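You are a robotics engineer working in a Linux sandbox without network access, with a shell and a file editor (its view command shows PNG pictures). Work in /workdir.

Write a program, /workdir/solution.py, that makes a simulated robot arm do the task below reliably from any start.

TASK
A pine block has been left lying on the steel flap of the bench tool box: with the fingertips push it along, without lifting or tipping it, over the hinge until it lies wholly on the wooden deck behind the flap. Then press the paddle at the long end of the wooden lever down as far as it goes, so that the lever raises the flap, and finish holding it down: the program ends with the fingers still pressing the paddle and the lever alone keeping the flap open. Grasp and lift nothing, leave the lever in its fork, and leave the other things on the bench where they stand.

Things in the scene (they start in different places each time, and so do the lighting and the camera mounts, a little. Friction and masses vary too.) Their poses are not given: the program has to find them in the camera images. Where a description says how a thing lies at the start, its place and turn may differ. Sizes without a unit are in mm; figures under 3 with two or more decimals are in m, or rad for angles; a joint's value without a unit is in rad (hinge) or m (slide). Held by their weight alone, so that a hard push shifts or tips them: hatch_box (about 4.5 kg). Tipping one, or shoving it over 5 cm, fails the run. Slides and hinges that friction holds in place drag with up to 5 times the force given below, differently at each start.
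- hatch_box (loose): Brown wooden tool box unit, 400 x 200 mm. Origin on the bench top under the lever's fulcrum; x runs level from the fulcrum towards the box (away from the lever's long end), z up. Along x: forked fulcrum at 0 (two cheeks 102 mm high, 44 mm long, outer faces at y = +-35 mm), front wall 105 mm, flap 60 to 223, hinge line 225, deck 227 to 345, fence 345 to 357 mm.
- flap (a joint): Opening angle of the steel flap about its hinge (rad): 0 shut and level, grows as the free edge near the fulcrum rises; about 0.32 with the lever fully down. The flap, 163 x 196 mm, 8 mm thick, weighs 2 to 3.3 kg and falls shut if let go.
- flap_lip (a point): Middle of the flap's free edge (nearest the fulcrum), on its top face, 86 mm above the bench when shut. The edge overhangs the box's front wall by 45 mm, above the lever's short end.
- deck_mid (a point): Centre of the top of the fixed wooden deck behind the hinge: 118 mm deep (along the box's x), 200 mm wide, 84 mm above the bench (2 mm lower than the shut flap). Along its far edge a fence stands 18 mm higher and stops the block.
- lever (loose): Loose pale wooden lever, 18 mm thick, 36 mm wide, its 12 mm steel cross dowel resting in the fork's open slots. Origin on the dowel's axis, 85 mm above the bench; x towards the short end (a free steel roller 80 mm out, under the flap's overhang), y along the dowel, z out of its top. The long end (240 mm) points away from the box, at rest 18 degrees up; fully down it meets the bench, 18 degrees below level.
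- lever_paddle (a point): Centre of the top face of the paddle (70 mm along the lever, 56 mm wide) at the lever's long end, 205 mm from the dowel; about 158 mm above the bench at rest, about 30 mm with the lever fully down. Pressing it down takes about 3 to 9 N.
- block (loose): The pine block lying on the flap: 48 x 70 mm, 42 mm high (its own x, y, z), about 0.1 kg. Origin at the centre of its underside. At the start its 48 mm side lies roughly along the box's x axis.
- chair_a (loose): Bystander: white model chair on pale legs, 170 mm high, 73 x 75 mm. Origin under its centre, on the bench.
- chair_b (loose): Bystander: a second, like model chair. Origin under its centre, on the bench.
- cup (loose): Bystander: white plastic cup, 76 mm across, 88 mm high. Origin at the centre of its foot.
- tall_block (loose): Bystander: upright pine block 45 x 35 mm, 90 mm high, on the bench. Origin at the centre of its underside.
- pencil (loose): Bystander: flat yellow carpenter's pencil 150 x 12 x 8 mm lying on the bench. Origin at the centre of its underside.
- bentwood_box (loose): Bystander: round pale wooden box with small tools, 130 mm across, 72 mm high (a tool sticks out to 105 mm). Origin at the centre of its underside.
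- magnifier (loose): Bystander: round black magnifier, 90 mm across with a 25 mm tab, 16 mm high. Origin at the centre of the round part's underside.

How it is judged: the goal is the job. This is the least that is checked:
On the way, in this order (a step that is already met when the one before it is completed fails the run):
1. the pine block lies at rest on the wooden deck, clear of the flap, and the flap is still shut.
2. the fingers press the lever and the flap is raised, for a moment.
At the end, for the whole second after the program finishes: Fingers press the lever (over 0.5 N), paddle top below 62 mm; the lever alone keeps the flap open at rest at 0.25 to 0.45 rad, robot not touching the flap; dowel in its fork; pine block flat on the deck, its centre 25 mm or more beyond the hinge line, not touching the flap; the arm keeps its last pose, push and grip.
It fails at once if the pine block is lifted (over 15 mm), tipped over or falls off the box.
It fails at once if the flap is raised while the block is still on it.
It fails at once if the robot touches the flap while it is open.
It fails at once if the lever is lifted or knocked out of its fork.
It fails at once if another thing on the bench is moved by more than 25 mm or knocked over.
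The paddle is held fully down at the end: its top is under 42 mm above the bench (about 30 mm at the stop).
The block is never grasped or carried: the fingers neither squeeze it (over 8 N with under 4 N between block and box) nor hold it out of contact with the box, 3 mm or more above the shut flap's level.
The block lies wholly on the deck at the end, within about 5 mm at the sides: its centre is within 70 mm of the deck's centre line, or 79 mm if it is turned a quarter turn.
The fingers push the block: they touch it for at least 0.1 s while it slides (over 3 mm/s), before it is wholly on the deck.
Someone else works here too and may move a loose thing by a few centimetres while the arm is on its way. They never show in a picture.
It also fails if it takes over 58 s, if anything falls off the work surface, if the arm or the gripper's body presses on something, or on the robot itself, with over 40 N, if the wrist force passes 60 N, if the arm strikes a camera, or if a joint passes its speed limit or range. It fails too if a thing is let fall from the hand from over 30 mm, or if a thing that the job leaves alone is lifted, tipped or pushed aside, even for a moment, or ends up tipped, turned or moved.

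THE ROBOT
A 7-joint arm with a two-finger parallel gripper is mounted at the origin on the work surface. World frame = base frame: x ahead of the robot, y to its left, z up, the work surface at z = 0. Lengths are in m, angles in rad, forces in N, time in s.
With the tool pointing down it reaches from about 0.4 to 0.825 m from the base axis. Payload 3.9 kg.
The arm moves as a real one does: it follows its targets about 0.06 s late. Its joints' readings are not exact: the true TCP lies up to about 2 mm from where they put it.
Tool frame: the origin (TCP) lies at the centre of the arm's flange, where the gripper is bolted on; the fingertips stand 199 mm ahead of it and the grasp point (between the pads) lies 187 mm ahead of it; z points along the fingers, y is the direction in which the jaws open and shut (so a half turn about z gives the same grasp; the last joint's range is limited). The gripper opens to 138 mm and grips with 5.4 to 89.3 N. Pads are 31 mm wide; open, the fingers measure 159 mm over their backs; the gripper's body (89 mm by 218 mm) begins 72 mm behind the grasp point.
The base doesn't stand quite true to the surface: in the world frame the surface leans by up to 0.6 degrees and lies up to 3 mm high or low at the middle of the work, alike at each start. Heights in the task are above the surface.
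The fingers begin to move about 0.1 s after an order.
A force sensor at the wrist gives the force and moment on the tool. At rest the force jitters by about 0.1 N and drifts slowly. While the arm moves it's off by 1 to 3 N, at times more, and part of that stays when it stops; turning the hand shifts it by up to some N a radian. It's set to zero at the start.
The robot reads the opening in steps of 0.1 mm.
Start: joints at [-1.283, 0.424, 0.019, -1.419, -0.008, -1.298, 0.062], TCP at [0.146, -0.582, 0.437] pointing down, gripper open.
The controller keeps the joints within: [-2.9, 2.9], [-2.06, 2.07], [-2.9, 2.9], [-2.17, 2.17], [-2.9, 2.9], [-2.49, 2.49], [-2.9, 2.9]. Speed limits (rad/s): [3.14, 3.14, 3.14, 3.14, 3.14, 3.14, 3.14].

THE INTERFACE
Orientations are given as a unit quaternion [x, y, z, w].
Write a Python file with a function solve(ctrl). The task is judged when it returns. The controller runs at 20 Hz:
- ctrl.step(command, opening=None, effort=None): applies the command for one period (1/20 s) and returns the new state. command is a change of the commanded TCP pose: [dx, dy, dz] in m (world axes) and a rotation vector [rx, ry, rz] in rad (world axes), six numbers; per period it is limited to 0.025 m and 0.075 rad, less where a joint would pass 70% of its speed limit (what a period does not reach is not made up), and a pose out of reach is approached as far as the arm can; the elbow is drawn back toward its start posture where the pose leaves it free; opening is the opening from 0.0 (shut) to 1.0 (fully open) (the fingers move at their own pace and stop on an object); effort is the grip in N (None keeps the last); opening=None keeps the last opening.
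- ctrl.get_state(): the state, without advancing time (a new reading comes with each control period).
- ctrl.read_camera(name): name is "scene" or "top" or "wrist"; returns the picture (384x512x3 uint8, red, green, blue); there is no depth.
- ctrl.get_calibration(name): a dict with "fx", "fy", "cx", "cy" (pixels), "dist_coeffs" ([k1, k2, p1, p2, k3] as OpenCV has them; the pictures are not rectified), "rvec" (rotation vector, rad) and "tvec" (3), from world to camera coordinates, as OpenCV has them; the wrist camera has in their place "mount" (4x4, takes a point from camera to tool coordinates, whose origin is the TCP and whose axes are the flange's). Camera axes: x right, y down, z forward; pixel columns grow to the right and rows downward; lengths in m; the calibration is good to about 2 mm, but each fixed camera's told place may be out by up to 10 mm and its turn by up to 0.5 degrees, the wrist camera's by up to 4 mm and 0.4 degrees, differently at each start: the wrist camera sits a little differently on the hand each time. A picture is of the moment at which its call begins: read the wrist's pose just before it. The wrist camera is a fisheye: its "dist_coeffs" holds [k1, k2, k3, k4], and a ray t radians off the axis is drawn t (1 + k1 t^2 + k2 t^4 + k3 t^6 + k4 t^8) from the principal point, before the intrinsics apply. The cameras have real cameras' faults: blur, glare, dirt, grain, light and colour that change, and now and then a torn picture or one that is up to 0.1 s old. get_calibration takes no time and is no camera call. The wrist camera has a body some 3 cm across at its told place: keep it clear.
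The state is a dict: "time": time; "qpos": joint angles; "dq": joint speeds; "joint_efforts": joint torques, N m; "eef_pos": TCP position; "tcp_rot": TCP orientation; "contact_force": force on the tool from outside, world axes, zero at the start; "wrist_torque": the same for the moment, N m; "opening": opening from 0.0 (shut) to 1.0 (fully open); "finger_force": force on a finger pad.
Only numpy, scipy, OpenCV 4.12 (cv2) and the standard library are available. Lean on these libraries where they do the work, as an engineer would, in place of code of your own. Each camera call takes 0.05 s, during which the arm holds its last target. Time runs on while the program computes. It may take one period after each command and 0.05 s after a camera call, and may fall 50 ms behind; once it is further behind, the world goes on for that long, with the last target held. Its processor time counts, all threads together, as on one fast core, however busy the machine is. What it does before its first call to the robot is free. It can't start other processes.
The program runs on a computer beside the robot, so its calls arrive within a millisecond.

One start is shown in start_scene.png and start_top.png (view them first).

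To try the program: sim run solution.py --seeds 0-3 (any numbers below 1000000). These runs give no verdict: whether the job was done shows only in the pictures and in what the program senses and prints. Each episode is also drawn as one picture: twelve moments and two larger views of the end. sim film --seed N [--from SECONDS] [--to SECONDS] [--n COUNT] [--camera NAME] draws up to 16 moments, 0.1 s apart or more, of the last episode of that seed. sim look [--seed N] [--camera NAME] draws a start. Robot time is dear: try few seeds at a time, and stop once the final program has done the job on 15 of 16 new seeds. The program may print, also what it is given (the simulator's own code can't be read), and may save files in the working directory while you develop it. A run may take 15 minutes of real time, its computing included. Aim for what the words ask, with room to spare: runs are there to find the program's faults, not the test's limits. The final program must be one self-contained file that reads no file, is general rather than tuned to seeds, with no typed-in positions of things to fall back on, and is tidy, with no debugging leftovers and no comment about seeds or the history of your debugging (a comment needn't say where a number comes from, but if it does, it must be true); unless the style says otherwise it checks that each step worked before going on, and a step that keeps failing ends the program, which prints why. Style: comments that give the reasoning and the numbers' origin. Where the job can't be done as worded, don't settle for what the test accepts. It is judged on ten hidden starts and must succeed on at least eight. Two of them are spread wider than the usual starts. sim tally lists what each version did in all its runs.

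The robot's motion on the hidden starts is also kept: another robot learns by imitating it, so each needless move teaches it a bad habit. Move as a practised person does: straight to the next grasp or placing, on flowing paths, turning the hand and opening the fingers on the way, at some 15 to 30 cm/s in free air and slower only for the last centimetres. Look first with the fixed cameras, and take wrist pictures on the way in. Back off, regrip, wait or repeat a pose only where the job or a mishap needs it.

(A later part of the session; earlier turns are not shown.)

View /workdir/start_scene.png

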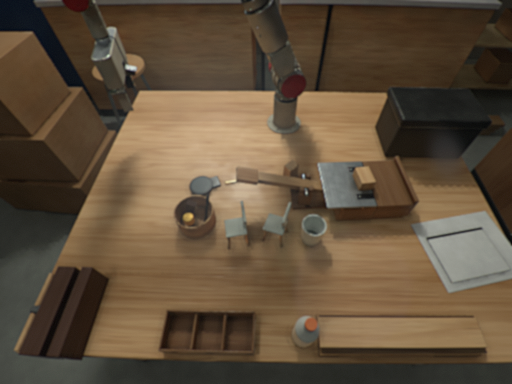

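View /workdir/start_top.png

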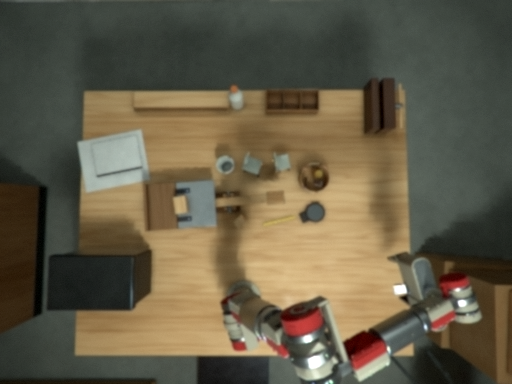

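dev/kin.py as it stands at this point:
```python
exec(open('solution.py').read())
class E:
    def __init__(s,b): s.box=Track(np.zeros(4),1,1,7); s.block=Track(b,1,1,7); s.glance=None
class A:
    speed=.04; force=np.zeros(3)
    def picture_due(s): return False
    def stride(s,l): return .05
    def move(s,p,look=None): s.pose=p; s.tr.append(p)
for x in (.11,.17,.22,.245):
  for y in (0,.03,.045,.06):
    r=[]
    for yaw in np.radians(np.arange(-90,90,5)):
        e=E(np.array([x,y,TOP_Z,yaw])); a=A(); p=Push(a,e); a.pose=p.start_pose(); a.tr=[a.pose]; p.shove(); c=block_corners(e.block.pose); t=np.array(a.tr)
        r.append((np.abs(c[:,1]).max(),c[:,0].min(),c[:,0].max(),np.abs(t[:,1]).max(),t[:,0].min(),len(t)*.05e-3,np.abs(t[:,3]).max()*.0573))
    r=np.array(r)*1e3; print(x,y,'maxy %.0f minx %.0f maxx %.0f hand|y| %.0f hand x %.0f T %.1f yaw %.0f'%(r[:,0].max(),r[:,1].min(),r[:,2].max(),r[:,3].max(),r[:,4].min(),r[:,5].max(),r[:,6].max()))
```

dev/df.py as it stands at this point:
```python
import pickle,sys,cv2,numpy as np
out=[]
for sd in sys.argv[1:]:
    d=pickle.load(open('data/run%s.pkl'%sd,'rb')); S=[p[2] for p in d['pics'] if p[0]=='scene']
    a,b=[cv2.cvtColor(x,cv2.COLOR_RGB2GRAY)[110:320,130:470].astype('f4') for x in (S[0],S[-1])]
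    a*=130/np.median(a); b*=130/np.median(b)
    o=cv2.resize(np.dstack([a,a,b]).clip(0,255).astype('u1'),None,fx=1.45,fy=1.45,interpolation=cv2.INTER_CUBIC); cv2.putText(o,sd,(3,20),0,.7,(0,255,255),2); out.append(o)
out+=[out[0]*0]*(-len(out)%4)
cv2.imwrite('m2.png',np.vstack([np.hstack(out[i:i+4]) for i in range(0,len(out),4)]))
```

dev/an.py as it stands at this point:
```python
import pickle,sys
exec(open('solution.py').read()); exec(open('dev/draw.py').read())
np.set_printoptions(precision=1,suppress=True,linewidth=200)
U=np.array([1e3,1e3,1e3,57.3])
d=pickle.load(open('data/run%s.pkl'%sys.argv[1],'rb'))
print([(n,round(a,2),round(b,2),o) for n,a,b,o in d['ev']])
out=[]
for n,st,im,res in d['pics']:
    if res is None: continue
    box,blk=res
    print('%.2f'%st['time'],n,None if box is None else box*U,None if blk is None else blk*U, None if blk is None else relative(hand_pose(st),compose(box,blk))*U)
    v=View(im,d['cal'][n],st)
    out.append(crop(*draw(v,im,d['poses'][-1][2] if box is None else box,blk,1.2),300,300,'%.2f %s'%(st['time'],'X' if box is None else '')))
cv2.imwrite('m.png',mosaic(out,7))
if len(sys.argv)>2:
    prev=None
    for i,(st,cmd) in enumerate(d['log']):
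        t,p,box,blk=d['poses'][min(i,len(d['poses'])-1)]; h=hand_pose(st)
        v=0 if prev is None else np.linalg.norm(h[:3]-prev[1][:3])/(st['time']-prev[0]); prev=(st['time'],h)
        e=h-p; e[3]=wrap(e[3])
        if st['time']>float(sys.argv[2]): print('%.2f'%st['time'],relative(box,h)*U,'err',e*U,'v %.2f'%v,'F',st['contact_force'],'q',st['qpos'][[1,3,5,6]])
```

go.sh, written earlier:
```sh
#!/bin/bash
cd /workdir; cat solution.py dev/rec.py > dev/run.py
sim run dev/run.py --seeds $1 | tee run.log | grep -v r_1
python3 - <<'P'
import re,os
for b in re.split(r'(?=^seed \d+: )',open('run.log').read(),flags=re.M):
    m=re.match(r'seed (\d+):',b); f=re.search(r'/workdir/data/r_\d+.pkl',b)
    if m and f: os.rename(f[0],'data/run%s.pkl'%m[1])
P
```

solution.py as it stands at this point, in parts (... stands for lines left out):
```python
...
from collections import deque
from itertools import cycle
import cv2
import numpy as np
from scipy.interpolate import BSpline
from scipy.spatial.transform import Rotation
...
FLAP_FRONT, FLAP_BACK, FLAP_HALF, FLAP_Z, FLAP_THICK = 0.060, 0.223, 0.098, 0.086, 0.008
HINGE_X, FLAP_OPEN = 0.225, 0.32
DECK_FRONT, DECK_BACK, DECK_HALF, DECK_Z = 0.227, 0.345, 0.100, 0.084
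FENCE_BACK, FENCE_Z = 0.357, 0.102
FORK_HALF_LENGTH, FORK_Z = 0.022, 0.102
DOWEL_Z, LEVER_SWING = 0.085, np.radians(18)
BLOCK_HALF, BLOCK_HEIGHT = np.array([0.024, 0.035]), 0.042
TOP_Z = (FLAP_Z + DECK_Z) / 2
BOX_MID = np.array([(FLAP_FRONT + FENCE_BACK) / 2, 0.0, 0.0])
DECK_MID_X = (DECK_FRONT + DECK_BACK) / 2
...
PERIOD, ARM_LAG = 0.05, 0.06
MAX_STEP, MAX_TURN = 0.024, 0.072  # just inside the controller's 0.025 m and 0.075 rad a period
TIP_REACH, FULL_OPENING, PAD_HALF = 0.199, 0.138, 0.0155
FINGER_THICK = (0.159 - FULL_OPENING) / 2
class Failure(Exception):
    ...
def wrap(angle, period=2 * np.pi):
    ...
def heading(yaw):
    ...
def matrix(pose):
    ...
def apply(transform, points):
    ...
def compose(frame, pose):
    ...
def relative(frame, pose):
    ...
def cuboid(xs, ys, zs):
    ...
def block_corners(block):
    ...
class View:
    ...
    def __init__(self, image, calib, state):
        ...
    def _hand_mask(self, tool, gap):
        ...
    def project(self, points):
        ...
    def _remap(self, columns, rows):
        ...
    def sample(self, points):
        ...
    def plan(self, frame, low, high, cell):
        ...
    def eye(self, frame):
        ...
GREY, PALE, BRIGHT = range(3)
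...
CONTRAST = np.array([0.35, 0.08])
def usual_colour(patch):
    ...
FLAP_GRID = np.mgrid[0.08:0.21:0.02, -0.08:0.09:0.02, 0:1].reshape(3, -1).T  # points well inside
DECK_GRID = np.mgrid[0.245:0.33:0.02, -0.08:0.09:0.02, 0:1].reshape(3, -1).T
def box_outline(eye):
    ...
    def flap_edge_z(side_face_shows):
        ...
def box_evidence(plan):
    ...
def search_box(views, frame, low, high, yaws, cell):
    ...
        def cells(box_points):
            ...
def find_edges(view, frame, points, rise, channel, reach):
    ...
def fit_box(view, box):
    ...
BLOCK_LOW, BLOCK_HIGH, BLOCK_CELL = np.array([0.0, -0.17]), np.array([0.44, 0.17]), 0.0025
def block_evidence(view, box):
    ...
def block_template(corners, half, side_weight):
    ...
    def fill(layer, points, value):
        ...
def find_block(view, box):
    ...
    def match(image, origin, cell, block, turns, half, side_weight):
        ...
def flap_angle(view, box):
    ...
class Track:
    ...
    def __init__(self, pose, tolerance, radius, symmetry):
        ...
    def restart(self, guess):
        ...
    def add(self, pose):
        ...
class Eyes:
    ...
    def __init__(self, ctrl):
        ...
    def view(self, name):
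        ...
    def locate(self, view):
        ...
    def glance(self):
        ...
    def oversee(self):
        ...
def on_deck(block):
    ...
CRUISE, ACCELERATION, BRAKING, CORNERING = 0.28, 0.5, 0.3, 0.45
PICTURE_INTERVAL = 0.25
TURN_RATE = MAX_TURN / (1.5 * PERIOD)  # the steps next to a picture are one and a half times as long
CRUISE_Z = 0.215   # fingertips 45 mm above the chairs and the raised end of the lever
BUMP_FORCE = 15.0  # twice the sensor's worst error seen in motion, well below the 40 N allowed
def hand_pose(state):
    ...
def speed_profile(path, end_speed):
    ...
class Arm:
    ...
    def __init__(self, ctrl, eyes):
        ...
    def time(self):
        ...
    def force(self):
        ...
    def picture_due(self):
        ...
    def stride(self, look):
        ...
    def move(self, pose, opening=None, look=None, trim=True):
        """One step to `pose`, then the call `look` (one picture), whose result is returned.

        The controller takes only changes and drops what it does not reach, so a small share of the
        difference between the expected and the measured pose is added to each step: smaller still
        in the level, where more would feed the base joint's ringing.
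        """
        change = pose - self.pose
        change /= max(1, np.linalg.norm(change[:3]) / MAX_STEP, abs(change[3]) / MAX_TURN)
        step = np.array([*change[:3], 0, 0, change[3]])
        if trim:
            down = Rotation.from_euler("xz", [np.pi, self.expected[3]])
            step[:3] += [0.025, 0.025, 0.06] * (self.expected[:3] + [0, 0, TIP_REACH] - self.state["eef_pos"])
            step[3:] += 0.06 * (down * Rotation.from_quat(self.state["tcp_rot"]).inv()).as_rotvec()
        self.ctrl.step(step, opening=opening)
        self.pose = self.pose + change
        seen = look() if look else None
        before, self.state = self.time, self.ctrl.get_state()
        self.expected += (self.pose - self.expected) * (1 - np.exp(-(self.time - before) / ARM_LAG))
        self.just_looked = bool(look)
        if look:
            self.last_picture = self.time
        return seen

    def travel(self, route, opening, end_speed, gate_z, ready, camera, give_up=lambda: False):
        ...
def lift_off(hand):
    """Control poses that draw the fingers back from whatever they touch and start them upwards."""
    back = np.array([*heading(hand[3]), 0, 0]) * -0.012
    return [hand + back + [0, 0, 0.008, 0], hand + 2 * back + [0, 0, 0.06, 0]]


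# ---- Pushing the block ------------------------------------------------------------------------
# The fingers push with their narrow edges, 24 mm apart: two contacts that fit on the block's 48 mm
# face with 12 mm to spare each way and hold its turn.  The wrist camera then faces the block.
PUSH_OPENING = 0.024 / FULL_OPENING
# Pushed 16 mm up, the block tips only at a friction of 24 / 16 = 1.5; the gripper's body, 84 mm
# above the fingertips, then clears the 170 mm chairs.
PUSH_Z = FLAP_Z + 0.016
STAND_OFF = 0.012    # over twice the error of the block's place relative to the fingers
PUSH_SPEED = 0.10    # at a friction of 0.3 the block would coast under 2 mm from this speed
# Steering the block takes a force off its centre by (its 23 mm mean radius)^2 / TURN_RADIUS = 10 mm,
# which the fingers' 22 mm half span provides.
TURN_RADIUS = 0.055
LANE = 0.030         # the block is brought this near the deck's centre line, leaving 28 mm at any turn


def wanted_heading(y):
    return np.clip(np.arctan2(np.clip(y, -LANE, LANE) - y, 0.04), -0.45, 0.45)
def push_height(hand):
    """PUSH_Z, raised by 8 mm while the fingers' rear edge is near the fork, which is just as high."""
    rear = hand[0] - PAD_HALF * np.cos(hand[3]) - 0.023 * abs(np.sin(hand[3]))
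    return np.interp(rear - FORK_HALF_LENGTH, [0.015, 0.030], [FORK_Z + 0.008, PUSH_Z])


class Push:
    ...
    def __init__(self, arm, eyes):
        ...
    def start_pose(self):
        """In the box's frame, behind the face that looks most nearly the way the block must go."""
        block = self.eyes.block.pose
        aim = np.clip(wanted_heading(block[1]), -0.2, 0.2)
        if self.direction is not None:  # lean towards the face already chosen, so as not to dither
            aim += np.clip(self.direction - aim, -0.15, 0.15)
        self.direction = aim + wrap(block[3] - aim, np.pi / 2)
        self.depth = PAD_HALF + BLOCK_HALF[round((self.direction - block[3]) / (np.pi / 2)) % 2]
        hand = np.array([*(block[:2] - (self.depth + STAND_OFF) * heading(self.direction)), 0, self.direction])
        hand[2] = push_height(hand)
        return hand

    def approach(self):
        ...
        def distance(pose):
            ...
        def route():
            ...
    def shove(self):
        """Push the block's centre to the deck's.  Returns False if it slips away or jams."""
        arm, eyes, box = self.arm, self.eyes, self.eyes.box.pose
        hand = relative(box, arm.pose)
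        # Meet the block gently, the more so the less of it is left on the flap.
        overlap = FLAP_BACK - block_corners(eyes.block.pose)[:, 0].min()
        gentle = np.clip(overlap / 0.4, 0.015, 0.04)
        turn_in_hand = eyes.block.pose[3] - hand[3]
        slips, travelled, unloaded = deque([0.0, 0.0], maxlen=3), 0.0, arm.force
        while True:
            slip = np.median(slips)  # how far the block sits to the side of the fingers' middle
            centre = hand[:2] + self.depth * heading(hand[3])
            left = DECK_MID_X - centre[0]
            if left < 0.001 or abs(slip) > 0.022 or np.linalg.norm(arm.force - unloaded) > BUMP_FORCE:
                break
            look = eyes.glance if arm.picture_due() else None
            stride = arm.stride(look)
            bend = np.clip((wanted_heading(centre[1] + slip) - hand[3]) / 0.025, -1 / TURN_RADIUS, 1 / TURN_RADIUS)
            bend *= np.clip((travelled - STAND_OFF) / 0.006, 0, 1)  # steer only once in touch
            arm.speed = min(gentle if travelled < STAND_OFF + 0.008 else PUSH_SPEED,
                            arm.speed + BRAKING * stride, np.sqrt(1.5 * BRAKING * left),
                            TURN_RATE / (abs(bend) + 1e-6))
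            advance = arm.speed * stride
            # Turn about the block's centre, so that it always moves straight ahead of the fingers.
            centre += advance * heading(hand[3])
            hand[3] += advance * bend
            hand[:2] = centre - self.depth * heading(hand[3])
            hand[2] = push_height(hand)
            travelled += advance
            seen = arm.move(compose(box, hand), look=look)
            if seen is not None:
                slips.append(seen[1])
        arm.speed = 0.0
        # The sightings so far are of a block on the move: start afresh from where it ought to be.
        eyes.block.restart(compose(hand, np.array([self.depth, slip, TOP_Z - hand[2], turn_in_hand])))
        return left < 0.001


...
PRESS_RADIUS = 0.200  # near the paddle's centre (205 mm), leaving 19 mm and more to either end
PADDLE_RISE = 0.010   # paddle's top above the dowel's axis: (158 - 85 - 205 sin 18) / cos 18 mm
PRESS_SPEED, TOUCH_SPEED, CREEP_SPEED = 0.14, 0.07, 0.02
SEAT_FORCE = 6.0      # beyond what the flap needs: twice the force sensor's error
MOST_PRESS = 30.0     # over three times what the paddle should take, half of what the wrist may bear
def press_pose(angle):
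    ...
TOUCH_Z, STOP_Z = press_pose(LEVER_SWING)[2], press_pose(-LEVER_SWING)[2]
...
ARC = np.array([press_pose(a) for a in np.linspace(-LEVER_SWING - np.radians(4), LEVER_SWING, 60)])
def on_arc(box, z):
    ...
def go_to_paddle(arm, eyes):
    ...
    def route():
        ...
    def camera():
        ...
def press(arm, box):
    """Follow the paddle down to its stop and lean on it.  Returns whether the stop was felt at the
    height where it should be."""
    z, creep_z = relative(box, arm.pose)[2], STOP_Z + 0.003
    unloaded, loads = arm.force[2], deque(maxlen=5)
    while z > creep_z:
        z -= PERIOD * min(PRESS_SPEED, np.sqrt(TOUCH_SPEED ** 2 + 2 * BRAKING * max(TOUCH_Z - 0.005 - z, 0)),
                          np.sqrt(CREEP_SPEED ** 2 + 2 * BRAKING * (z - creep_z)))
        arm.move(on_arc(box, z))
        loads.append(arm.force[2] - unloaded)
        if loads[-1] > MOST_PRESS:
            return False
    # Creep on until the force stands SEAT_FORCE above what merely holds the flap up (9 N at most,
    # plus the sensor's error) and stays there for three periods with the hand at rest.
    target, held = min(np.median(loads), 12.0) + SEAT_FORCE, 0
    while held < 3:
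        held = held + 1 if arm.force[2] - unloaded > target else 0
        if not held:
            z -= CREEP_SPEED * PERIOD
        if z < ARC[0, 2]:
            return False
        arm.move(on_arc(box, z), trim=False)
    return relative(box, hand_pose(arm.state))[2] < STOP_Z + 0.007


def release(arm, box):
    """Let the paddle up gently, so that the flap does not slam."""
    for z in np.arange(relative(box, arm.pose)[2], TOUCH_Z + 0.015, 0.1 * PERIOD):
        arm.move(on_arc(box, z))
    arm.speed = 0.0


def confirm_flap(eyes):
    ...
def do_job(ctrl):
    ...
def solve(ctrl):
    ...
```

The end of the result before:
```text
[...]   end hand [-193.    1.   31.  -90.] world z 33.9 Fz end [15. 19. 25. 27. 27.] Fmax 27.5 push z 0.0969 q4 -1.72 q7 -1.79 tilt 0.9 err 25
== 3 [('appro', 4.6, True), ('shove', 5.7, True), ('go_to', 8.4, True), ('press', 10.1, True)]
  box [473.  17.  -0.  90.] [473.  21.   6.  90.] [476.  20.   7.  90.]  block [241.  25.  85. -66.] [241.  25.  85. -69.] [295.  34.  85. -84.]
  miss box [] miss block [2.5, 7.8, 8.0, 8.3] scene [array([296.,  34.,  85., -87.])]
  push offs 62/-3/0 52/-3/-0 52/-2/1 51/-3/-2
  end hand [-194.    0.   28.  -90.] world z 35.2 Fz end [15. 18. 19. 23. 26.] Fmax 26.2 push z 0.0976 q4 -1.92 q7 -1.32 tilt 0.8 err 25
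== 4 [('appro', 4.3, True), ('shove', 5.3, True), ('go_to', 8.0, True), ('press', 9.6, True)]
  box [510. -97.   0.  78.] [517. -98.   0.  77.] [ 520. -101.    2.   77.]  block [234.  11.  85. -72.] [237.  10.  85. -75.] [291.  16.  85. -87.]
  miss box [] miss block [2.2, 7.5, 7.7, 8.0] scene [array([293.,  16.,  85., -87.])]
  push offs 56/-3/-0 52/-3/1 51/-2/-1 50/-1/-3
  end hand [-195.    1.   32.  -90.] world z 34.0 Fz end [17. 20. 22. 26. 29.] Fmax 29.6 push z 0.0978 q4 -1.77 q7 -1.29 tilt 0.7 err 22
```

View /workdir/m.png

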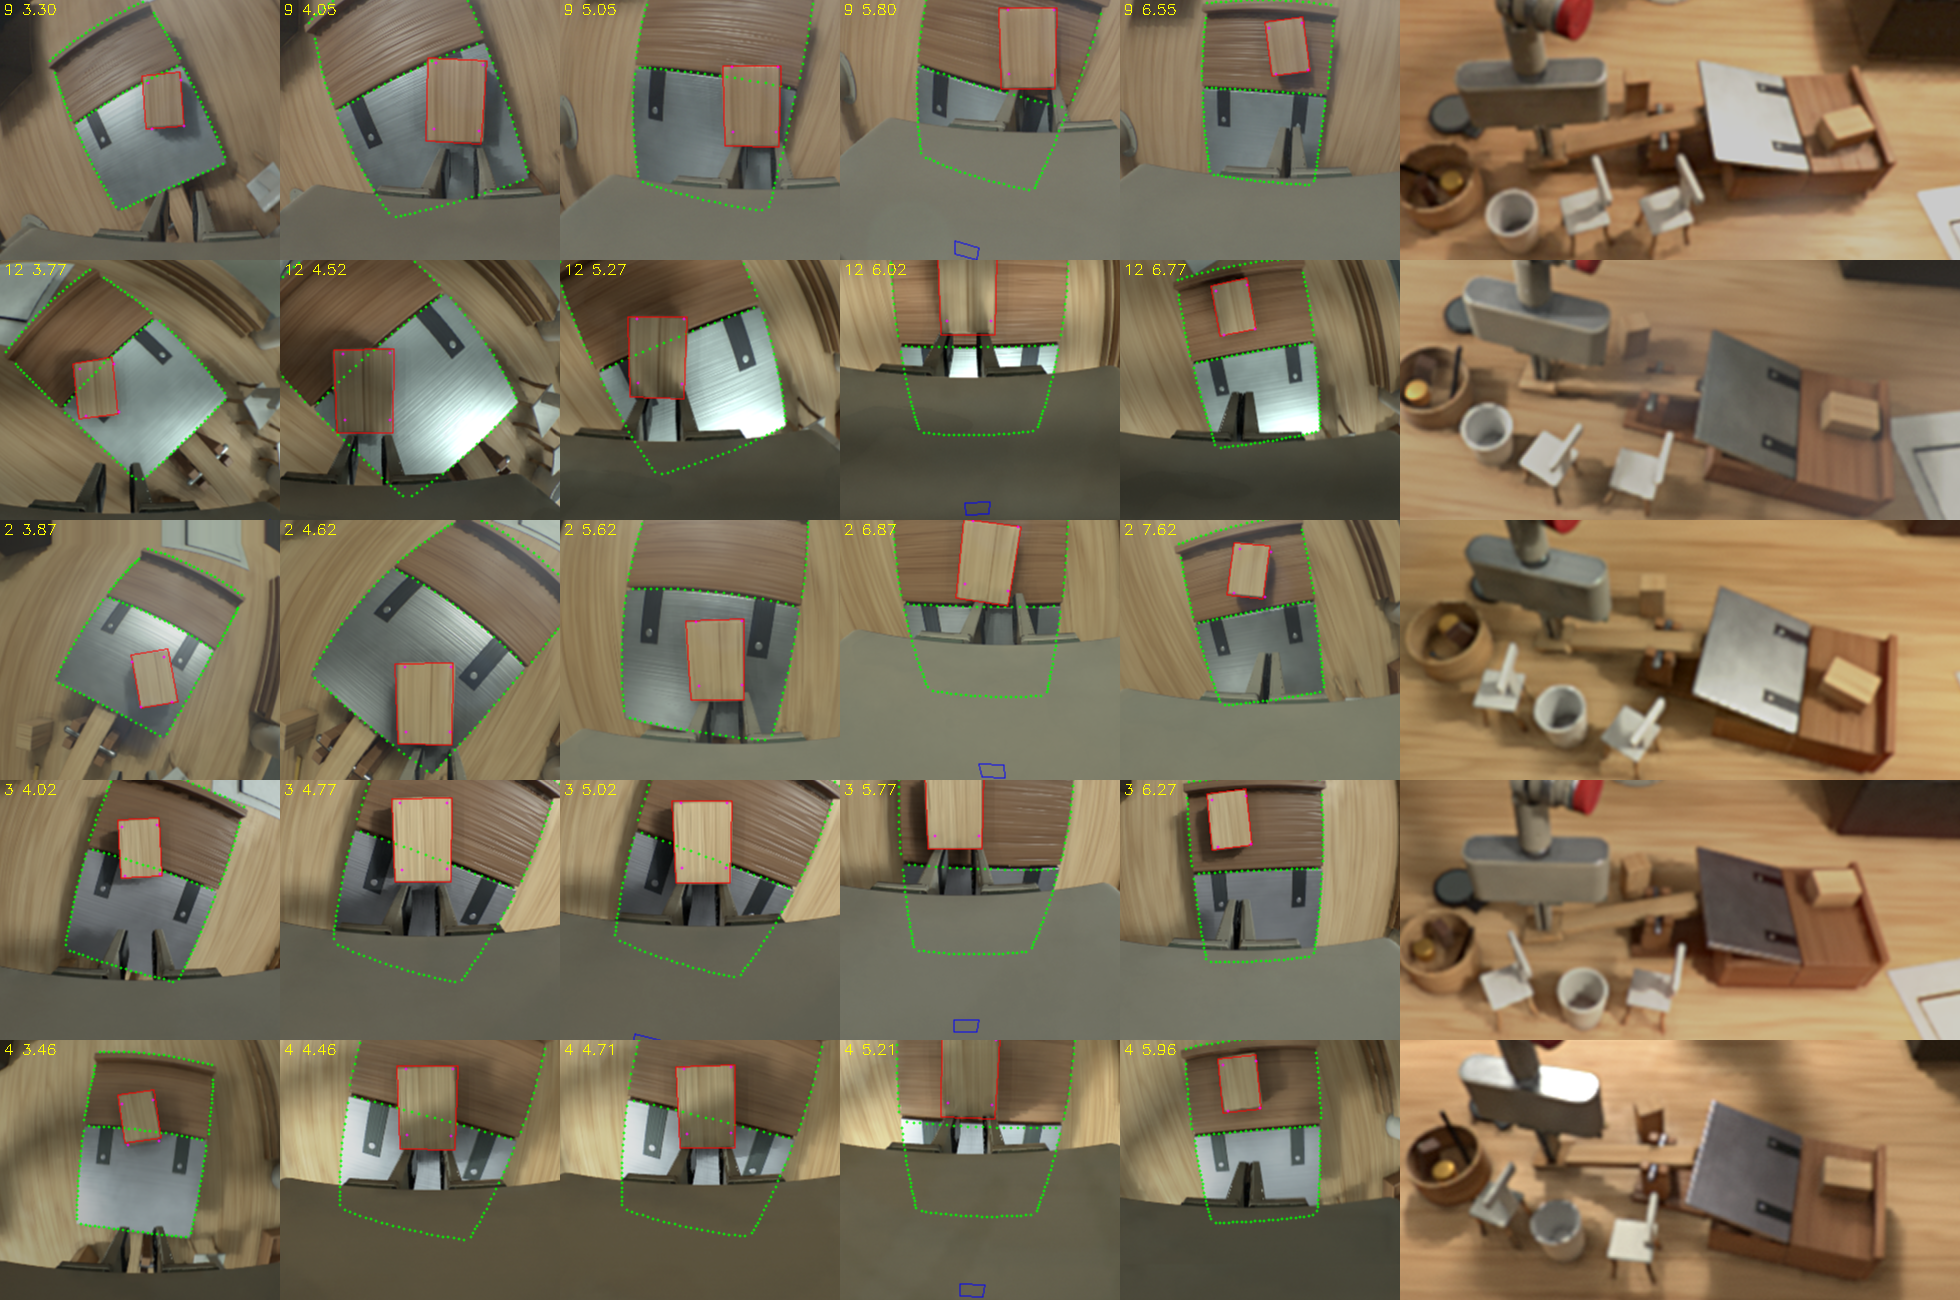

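```bash
cd /workdir; python3 - <<'E'
s=open('dev/p2.py').read()
def sub(a,b,new):
    global s
    i=s.index(a); j=s.index(b,i) if b else len(s); s=s[:i]+new+s[j:]
def rep(a,b):
    global s
    assert a in s,a; s=s.replace(a,b)
rep("(1 - np.exp(-(self.time - before) / ARM_LAG))","(1 - (ARM_LAG / (ARM_LAG + PERIOD)) ** periods)")
rep("        before, self.state = self.time, self.ctrl.get_state()\n","        before, self.state = self.time, self.ctrl.get_state()\n        periods = (self.time - before) / PERIOD\n")
rep('''narrow edges, 24 mm apart: two contacts that fit on the block's 48 mm
# face with 12 mm to spare''','''narrow edges, 18 mm apart: two contacts that fit on the block's 48 mm
# face with 15 mm to spare''')
rep("PUSH_OPENING = 0.024 / FULL_OPENING","PUSH_OPENING = 0.018 / FULL_OPENING\nHALF_SPAN = 0.009 + FINGER_THICK")
rep("fingers' 22 mm half span","fingers' 19 mm half span")
rep("0.023 * abs(np.sin(hand[3]))","HALF_SPAN * abs(np.sin(hand[3]))")
rep("abs(slip) > 0.022","abs(slip) > HALF_SPAN")
rep('''        aim = np.clip(wanted_heading(block[1]), -0.2, 0.2)
''','''        # A block near the hinge has little room to be steered, so it must set out the right way.
        # Farther back a straighter start keeps the fingers over the box and away from the chairs.
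        slant = np.interp(block[0], (0.14, 0.22), (0.1, 0.4))
        aim = np.clip(wanted_heading(block[1]), -slant, slant)
''')
rep('''        arm.move(on_arc(box, z))
        loads''','''        arm.move(on_arc(box, z), trim=False)  # trimming would mistake the load for an error
        loads''')
sub("    # Creep on until the force","def release",'''    # Creep on until the force stands SEAT_FORCE above what merely holds the flap up (9 N at most,
    # plus the sensor's error).  The joints' servos keep raising the force for as long as the
    # target lies below the stop, so the target is eased back until the force has levelled off.
    target = min(np.median(loads), 12.0) + SEAT_FORCE
    for _ in range(60):
        load = arm.force[2] - unloaded
        loads.append(load)
        if np.ptp(loads) < 1.5 and abs(load - target) < SEAT_FORCE / 2:
            break
        coming = load + 2 * (load - loads[-2])  # a change of target is felt two periods later
        z -= CREEP_SPEED * PERIOD * np.clip((target - coming) / SEAT_FORCE, -1, 1)
        if z < ARC[0, 2]:
            return False
        arm.move(on_arc(box, z), trim=False)
    return loads[-1] > target - SEAT_FORCE and relative(box, hand_pose(arm.state))[2] < STOP_Z + 0.007


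''')
open('dev/p2.py','w').write(s)
E
cat dev/p1.py dev/p2.py > solution.py; python3 dev/kin.py | grep -E " 0.0(45|6) "; python3 dev/df.py 9 12 2 3 4; dev/go.sh 2; dev/go.sh 16; python3 dev/sm.py 2 16; python3 dev/an.py 2 10.3 | tail -45 | cut -c1-120;  python3 dev/an.py 16 9 | tail -38| cut -c1-120
```

View /workdir/m2.png

```text
0.11 0.045 maxy 63 minx 250 maxx 321 hand|y| 93 hand x 48 T 2.8 yaw 50
0.11 0.06 maxy 65 minx 249 maxx 323 hand|y| 108 hand x 48 T 2.8 yaw 50
0.17 0.045 maxy 70 minx 247 maxx 324 hand|y| 96 hand x 108 T 2.1 yaw 55
0.17 0.06 maxy 83 minx 244 maxx 327 hand|y| 111 hand x 108 T 2.1 yaw 55
0.22 0.045 maxy 81 minx 245 maxx 327 hand|y| 102 hand x 158 T 1.8 yaw 65
0.22 0.06 maxy 96 minx 244 maxx 327 hand|y| 117 hand x 158 T 1.8 yaw 65
0.245 0.045 maxy 87 minx 246 maxx 326 hand|y| 102 hand x 182 T 2.0 yaw 65
0.245 0.06 maxy 103 minx 244 maxx 328 hand|y| 117 hand x 182 T 2.0 yaw 65
seed 2: ran (16.07 s, 0.17 s of it while the program computed)
  peaks (forces smoothed over 0.04 s; joint_speed as a share of its limit): {'wrist_N': 12.58, 'joint_speed': 0.42}
  printed:
    done: the block is on the deck and the paddle is held down at its stop
seed 2 drawn, picture: /workdir/pics/film_35_2.png
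1 run
seed 16: ran (13.85 s, 0.15 s of it while the program computed)
  peaks (forces smoothed over 0.04 s; joint_speed as a share of its limit): {'wrist_N': 11.59, 'joint_speed': 0.28}
  printed:
    done: the block is on the deck and the paddle is held down at its stop
seed 16 drawn, picture: /workdir/pics/film_36_16.png
1 run
== 2 [('appro', 4.6, True), ('shove', 6.9, True), ('go_to', 9.5, True), ('press', 13.8, True)]
  box [555. -70.   0.  78.] [553. -76.   3.  77.] [549. -80.   3.  77.]  block [123. -39.  85. -51.] [125. -40.  85. -51.] [280. -13.  85. -90.]
  miss box [] miss block [8.9, 9.1, 9.4] scene [array([279., -13.,  85., -90.])]
  push offs 62/3/-0 55/-1/-2 48/1/1 49/3/-0 48/3/0 47/3/-1 47/8/1 48/11/3 47/7/-1 46/15/-0
  end hand [-191.    1.   32.  -89.] world z 35.1 Fz end [ 7.  9.  9. 10. 10.] Fmax 12.5 push z 0.0982 q4 -1.73 q7 -1.78 tilt 1.0 err 28
== 16 [('appro', 4.2, True), ('shove', 6.4, True), ('go_to', 9.1, True), ('press', 11.6, True)]
  box [ 562. -145.   -0.   85.] [ 561. -146.    5.   84.] [ 560. -148.    6.   83.]  block [122. -39.  85. -78.] [122. -37.  85. -75.] [279. -28.  85. -90.]
  miss box [] miss block [8.6, 8.8, 9.1] scene [array([282., -28.,  85., -93.])]
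  push offs 66/-3/1 54/-2/1 48/-0/-2 48/-1/0 47/-1/-1 47/-1/-1 48/-0/0 47/-1/-1 46/-0/-0
  end hand [-191.    0.   29.  -89.] world z 35.4 Fz end [8. 6. 5. 6. 6.] Fmax 11.7 push z 0.0977 q4 -1.63 q7 -1.59 tilt 0.7 err 27
12.37 [-190.9    0.5   32.   -89.4] err [ 0.4  3.9 -6.7  0.6] v 0.00 F [1.3 2.  8.5] q [ 0.6 -1.7 -0.8 -0.3]
12.42 [-190.9    0.5   32.1  -89.4] err [ 0.4  3.8 -6.4  0.6] v 0.00 F [1.2 2.1 6.4] q [ 0.6 -1.7 -0.8 -0.3]
12.47 [-190.9    0.5   32.   -89.4] err [ 0.3  3.6 -5.4  0.6] v 0.00 F [1.1 1.8 7.6] q [ 0.6 -1.7 -0.8 -0.3]
12.52 [-190.9    0.5   32.   -89.4] err [ 0.3  3.7 -5.7  0.6] v 0.00 F [1.2 1.7 9.3] q [ 0.6 -1.7 -0.8 -0.3]
12.57 [-190.9    0.5   31.9  -89.4] err [ 0.4  3.9 -6.5  0.6] v 0.00 F [1.3 1.9 9.5] q [ 0.6 -1.7 -0.8 -0.3]
12.62 [-190.9    0.5   32.   -89.4] err [ 0.4  3.9 -6.7  0.6] v 0.00 F [1.3 1.9 6.5] q [ 0.6 -1.7 -0.8 -0.3]
12.67 [-190.9    0.5   32.   -89.4] err [ 0.4  3.7 -5.7  0.6] v 0.00 F [1.  1.9 6.6] q [ 0.6 -1.7 -0.8 -0.3]
12.72 [-190.9    0.5   32.   -89.4] err [ 0.3  3.6 -5.5  0.6] v 0.00 F [1.2 1.7 8.7] q [ 0.6 -1.7 -0.8 -0.3]
12.77 [-190.9    0.5   31.9  -89.4] err [ 0.4  3.8 -6.3  0.6] v 0.00 F [ 1.1  2.  10.1] q [ 0.6 -1.7 -0.8 -0.3]
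12.82 [-190.9    0.5   32.   -89.4] err [ 0.4  4.  -7.   0.6] v 0.00 F [1.2 2.  6.8] q [ 0.6 -1.7 -0.8 -0.3]
12.87 [-190.9    0.5   32.1  -89.4] err [ 0.4  3.7 -5.9  0.6] v 0.00 F [1.  2.1 6. ] q [ 0.6 -1.7 -0.8 -0.3]
12.92 [-190.9    0.5   32.   -89.4] err [ 0.3  3.6 -5.3  0.6] v 0.00 F [1.1 1.7 7.9] q [ 0.6 -1.7 -0.8 -0.3]
12.97 [-190.9    0.5   31.9  -89.4] err [ 0.4  3.7 -6.   0.6] v 0.00 F [1.  1.7 9.5] q [ 0.6 -1.7 -0.8 -0.3]
13.02 [-190.9    0.5   32.   -89.4] err [ 0.4  3.9 -6.7  0.6] v 0.00 F [1.2 1.9 8.6] q [ 0.6 -1.7 -0.8 -0.3]
13.07 [-190.9    0.5   32.   -89.4] err [ 0.4  3.8 -6.4  0.6] v 0.00 F [1.2 1.9 6.3] q [ 0.6 -1.7 -0.8 -0.3]
13.12 [-190.9    0.5   32.   -89.4] err [ 0.3  3.6 -5.4  0.6] v 0.00 F [1.  1.9 7.2] q [ 0.6 -1.7 -0.8 -0.3]
13.17 [-190.9    0.5   32.   -89.4] err [ 0.3  3.7 -5.6  0.6] v 0.00 F [1.1 1.7 8.9] q [ 0.6 -1.7 -0.8 -0.3]
13.22 [-190.9    0.5   31.9  -89.4] err [ 0.4  3.8 -6.3  0.6] v 0.00 F [1.  1.9 9.8] q [ 0.6 -1.7 -0.8 -0.3]
13.27 [-190.9    0.5   32.   -89.4] err [ 0.4  3.9 -6.8  0.6] v 0.00 F [1.2 2.1 6.9] q [ 0.6 -1.7 -0.8 -0.3]
13.32 [-190.9    0.5   32.   -89.4] err [ 0.3  3.7 -5.8  0.6] v 0.00 F [1.1 2.  6.5] q [ 0.6 -1.7 -0.8 -0.3]
13.37 [-190.9    0.5   32.   -89.4] err [ 0.3  3.6 -5.4  0.6] v 0.00 F [1.1 1.7 8.1] q [ 0.6 -1.7 -0.8 -0.3]
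13.42 [-190.9    0.5   32.   -89.4] err [ 0.3  3.7 -5.9  0.6] v 0.00 F [0.9 1.7 9.3] q [ 0.6 -1.7 -0.8 -0.3]
13.47 [-190.9    0.5   32.   -89.4] err [ 0.4  3.9 -6.5  0.6] v 0.00 F [1.  1.9 8.9] q [ 0.6 -1.7 -0.8 -0.3]
13.52 [-190.9    0.5   32.   -89.4] err [ 0.4  3.8 -6.4  0.6] v 0.00 F [1.  1.9 6.9] q [ 0.6 -1.7 -0.8 -0.3]
13.57 [-190.9    0.5   32.   -89.4] err [ 0.3  3.6 -5.6  0.6] v 0.00 F [0.7 2.  7.4] q [ 0.6 -1.7 -0.8 -0.3]
13.62 [-190.9    0.5   32.   -89.4] err [ 0.3  3.7 -5.6  0.6] v 0.00 F [1.1 1.6 8.9] q [ 0.6 -1.7 -0.8 -0.3]
13.67 [-190.9    0.5   31.9  -89.4] err [ 0.4  3.8 -6.3  0.6] v 0.00 F [1.  1.9 9.8] q [ 0.6 -1.7 -0.8 -0.3]
13.72 [-190.9    0.5   32.   -89.4] err [ 0.4  3.9 -6.8  0.6] v 0.00 F [1.2 1.8 7.2] q [ 0.6 -1.7 -0.8 -0.3]
13.77 [-190.9    0.5   32.   -89.4] err [ 0.3  3.7 -5.7  0.6] v 0.00 F [1.1 2.  6.6] q [ 0.6 -1.7 -0.8 -0.3]
14.02 [-190.9    0.5   32.   -89.4] err [ 0.3  3.7 -5.7  0.6] v 0.00 F [0.9 1.7 7.2] q [ 0.6 -1.7 -0.8 -0.3]
14.07 [-190.9    0.5   32.   -89.4] err [ 0.3  3.7 -5.7  0.6] v 0.00 F [1.  1.9 7.4] q [ 0.6 -1.7 -0.8 -0.3]
14.12 [-190.9    0.5   32.   -89.4] err [ 0.3  3.7 -5.8  0.6] v 0.00 F [1.1 1.8 8.1] q [ 0.6 -1.7 -0.8 -0.3]
14.17 [-190.9    0.5   31.9  -89.4] err [ 0.3  3.7 -5.8  0.6] v 0.00 F [1.3 1.8 9.4] q [ 0.6 -1.7 -0.8 -0.3]
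14.22 [-190.9    0.5   31.9  -89.4] err [ 0.3  3.7 -5.8  0.6] v 0.00 F [ 1.2  2.  10.2] q [ 0.6 -1.7 -0.8 -0.2]
14.27 [-190.9    0.5   31.9  -89.4] err [ 0.3  3.7 -5.8  0.6] v 0.00 F [ 1.1  2.  10.4] q [ 0.6 -1.7 -0.8 -0.2]
14.32 [-190.9    0.5   31.9  -89.4] err [ 0.3  3.7 -5.8  0.6] v 0.00 F [1.2 2.  9.6] q [ 0.6 -1.7 -0.8 -0.2]
14.37 [-190.9    0.5   31.9  -89.4] err [ 0.3  3.7 -5.8  0.6] v 0.00 F [1.2 1.9 9.5] q [ 0.6 -1.7 -0.8 -0.2]
14.42 [-190.9    0.5   31.9  -89.4] err [ 0.3  3.7 -5.8  0.6] v 0.00 F [1.1 2.  9.6] q [ 0.6 -1.7 -0.8 -0.2]
14.47 [-190.9    0.5   31.9  -89.4] err [ 0.3  3.7 -5.8  0.6] v 0.00 F [1.  2.  9.7] q [ 0.6 -1.7 -0.8 -0.2]
14.52 [-190.9    0.5   31.9  -89.4] err [ 0.3  3.7 -5.8  0.6] v 0.00 F [1.  2.  9.6] q [ 0.6 -1.7 -0.8 -0.2]
14.57 [-190.9    0.5   31.9  -89.4] err [ 0.3  3.7 -5.8  0.6] v 0.00 F [1.1 2.  9.6] q [ 0.6 -1.7 -0.8 -0.2]
14.62 [-190.9    0.5   31.9  -89.4] err [ 0.3  3.7 -5.8  0.6] v 0.00 F [1.  2.  9.7] q [ 0.6 -1.7 -0.8 -0.2]
14.67 [-190.9    0.5   31.9  -89.4] err [ 0.3  3.7 -5.8  0.6] v 0.00 F [1.1 2.1 9.7] q [ 0.6 -1.7 -0.8 -0.2]
14.72 [-190.9    0.5   31.9  -89.4] err [ 0.3  3.7 -5.8  0.6] v 0.00 F [1.1 2.  9.6] q [ 0.6 -1.7 -0.8 -0.2]
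14.77 [-190.9    0.5   31.9  -89.4] err [ 0.3  3.7 -5.8  0.6] v 0.00 F [1.1 1.9 9.6] q [ 0.6 -1.7 -0.8 -0.2]
10.50 [-191.2    0.2   30.9  -89.5] err [ 0.1  2.  -1.4  0.5] v 0.02 F [1.2 0.9 1.8] q [ 0.7 -1.5 -0.9 -0.5]
10.55 [-191.     0.2   30.3  -89.5] err [ 0.1  1.9 -1.1  0.5] v 0.01 F [1.1 1.  1.9] q [ 0.7 -1.5 -0.9 -0.5]
10.60 [-190.8    0.1   29.6  -89.5] err [ 0.1  1.8 -0.9  0.5] v 0.01 F [1.  1.2 4.7] q [ 0.7 -1.5 -0.9 -0.5]
10.65 [-190.8    0.1   29.5  -89.5] err [ 0.1  2.  -1.4  0.5] v 0.00 F [1.  1.  5.4] q [ 0.7 -1.5 -0.9 -0.4]
10.70 [-190.8    0.1   29.5  -89.5] err [ 0.1  2.  -1.5  0.5] v 0.00 F [1.2 1.2 7.1] q [ 0.7 -1.5 -0.9 -0.4]
10.75 [-190.8    0.1   29.5  -89.5] err [ 0.1  2.1 -2.   0.5] v 0.00 F [1.1 1.3 7.3] q [ 0.7 -1.5 -0.9 -0.4]
10.80 [-190.8    0.1   29.4  -89.5] err [ 0.1  2.2 -2.2  0.5] v 0.00 F [1.2 1.5 7.9] q [ 0.7 -1.5 -0.9 -0.4]
10.85 [-190.8    0.1   29.4  -89.5] err [ 0.1  2.2 -2.5  0.5] v 0.00 F [1.3 1.6 8.8] q [ 0.7 -1.5 -0.9 -0.4]
10.90 [-190.8    0.1   29.4  -89.5] err [ 0.1  2.4 -3.1  0.5] v 0.00 F [1.3 1.7 9.5] q [ 0.7 -1.5 -0.9 -0.4]
10.95 [-190.9    0.1   29.4  -89.5] err [ 0.2  2.6 -3.8  0.5] v 0.00 F [ 1.4  2.  10.1] q [ 0.7 -1.5 -0.9 -0.4]
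11.00 [-190.9    0.2   29.3  -89.5] err [ 0.2  2.7 -4.4  0.5] v 0.00 F [ 1.8  1.9 10.5] q [ 0.7 -1.5 -0.9 -0.4]
11.05 [-190.9    0.2   29.3  -89.5] err [ 0.2  2.9 -5.1  0.5] v 0.00 F [ 1.8  2.1 11. ] q [ 0.7 -1.5 -0.9 -0.4]
11.10 [-190.9    0.2   29.3  -89.5] err [ 0.2  3.1 -6.   0.5] v 0.00 F [ 2.   2.1 11.7] q [ 0.7 -1.5 -0.9 -0.4]
11.15 [-190.9    0.2   29.3  -89.5] err [ 0.2  3.3 -6.9  0.5] v 0.00 F [ 1.9  2.4 10.2] q [ 0.7 -1.5 -0.9 -0.4]
11.20 [-190.9    0.2   29.4  -89.5] err [ 0.2  3.3 -6.9  0.5] v 0.00 F [2.1 2.5 8.6] q [ 0.7 -1.5 -0.9 -0.4]
11.25 [-190.9    0.2   29.4  -89.5] err [ 0.2  3.3 -6.6  0.5] v 0.00 F [1.8 2.5 9.3] q [ 0.7 -1.5 -0.9 -0.4]
11.30 [-190.9    0.2   29.4  -89.5] err [ 0.2  3.4 -7.2  0.5] v 0.00 F [1.9 2.4 9.7] q [ 0.7 -1.5 -0.9 -0.4]
11.35 [-190.9    0.2   29.4  -89.5] err [ 0.3  3.6 -7.7  0.5] v 0.00 F [2.1 2.4 7.3] q [ 0.7 -1.5 -0.9 -0.4]
11.40 [-190.9    0.2   29.4  -89.5] err [ 0.2  3.3 -6.9  0.5] v 0.00 F [2.2 2.5 6.9] q [ 0.7 -1.5 -0.9 -0.4]
11.45 [-190.9    0.2   29.4  -89.5] err [ 0.2  3.3 -6.8  0.5] v 0.00 F [1.8 2.4 7.6] q [ 0.7 -1.5 -0.9 -0.4]
11.50 [-190.9    0.2   29.4  -89.5] err [ 0.2  3.4 -7.1  0.5] v 0.00 F [1.6 2.4 8.2] q [ 0.7 -1.5 -0.9 -0.4]
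11.55 [-190.9    0.2   29.4  -89.5] err [ 0.3  3.5 -7.4  0.5] v 0.00 F [1.8 2.5 7.5] q [ 0.7 -1.5 -0.9 -0.4]
11.80 [-190.9    0.2   29.4  -89.5] err [ 0.3  3.5 -7.4  0.5] v 0.00 F [1.7 2.4 6.6] q [ 0.7 -1.5 -0.9 -0.4]
11.85 [-190.9    0.2   29.4  -89.5] err [ 0.3  3.5 -7.4  0.5] v 0.00 F [1.7 2.4 7. ] q [ 0.7 -1.5 -0.9 -0.4]
11.90 [-190.9    0.2   29.4  -89.5] err [ 0.3  3.5 -7.4  0.5] v 0.00 F [1.8 2.4 6.8] q [ 0.7 -1.5 -0.9 -0.4]
11.95 [-190.9    0.2   29.5  -89.5] err [ 0.3  3.4 -7.4  0.5] v 0.00 F [1.6 2.4 6. ] q [ 0.7 -1.5 -0.9 -0.4]
12.00 [-190.9    0.2   29.5  -89.5] err [ 0.3  3.4 -7.4  0.5] v 0.00 F [1.6 2.4 5.7] q [ 0.7 -1.5 -0.9 -0.4]
12.05 [-190.9    0.2   29.5  -89.5] err [ 0.3  3.4 -7.4  0.5] v 0.00 F [1.5 2.4 5.6] q [ 0.7 -1.5 -0.9 -0.4]
12.10 [-190.9    0.2   29.5  -89.5] err [ 0.3  3.4 -7.4  0.5] v 0.00 F [1.5 2.4 5.3] q [ 0.7 -1.5 -0.9 -0.4]
12.15 [-190.9    0.2   29.5  -89.5] err [ 0.3  3.4 -7.3  0.5] v 0.00 F [1.5 2.3 5. ] q [ 0.7 -1.5 -0.9 -0.4]
12.20 [-190.9    0.2   29.5  -89.5] err [ 0.2  3.4 -7.4  0.5] v 0.00 F [1.7 2.3 5.9] q [ 0.7 -1.5 -0.9 -0.4]
12.25 [-190.9    0.2   29.5  -89.5] err [ 0.2  3.4 -7.4  0.5] v 0.00 F [1.7 2.3 6. ] q [ 0.7 -1.5 -0.9 -0.4]
12.30 [-190.9    0.2   29.5  -89.5] err [ 0.2  3.4 -7.4  0.5] v 0.00 F [1.7 2.3 5.8] q [ 0.7 -1.5 -0.9 -0.4]
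12.35 [-190.9    0.2   29.5  -89.5] err [ 0.2  3.4 -7.4  0.5] v 0.00 F [1.7 2.2 5.9] q [ 0.7 -1.5 -0.9 -0.4]
12.40 [-190.9    0.2   29.5  -89.5] err [ 0.2  3.4 -7.4  0.5] v 0.00 F [1.7 2.2 5.9] q [ 0.7 -1.5 -0.9 -0.4]
12.45 [-190.9    0.2   29.5  -89.5] err [ 0.2  3.4 -7.4  0.5] v 0.00 F [1.7 2.3 5.9] q [ 0.7 -1.5 -0.9 -0.4]
12.50 [-190.9    0.2   29.5  -89.5] err [ 0.2  3.4 -7.4  0.5] v 0.00 F [1.7 2.3 5.8] q [ 0.7 -1.5 -0.9 -0.4]
12.55 [-190.9    0.2   29.5  -89.5] err [ 0.2  3.4 -7.4  0.5] v 0.00 F [1.7 2.3 5.8] q [ 0.7 -1.5 -0.9 -0.4]
```

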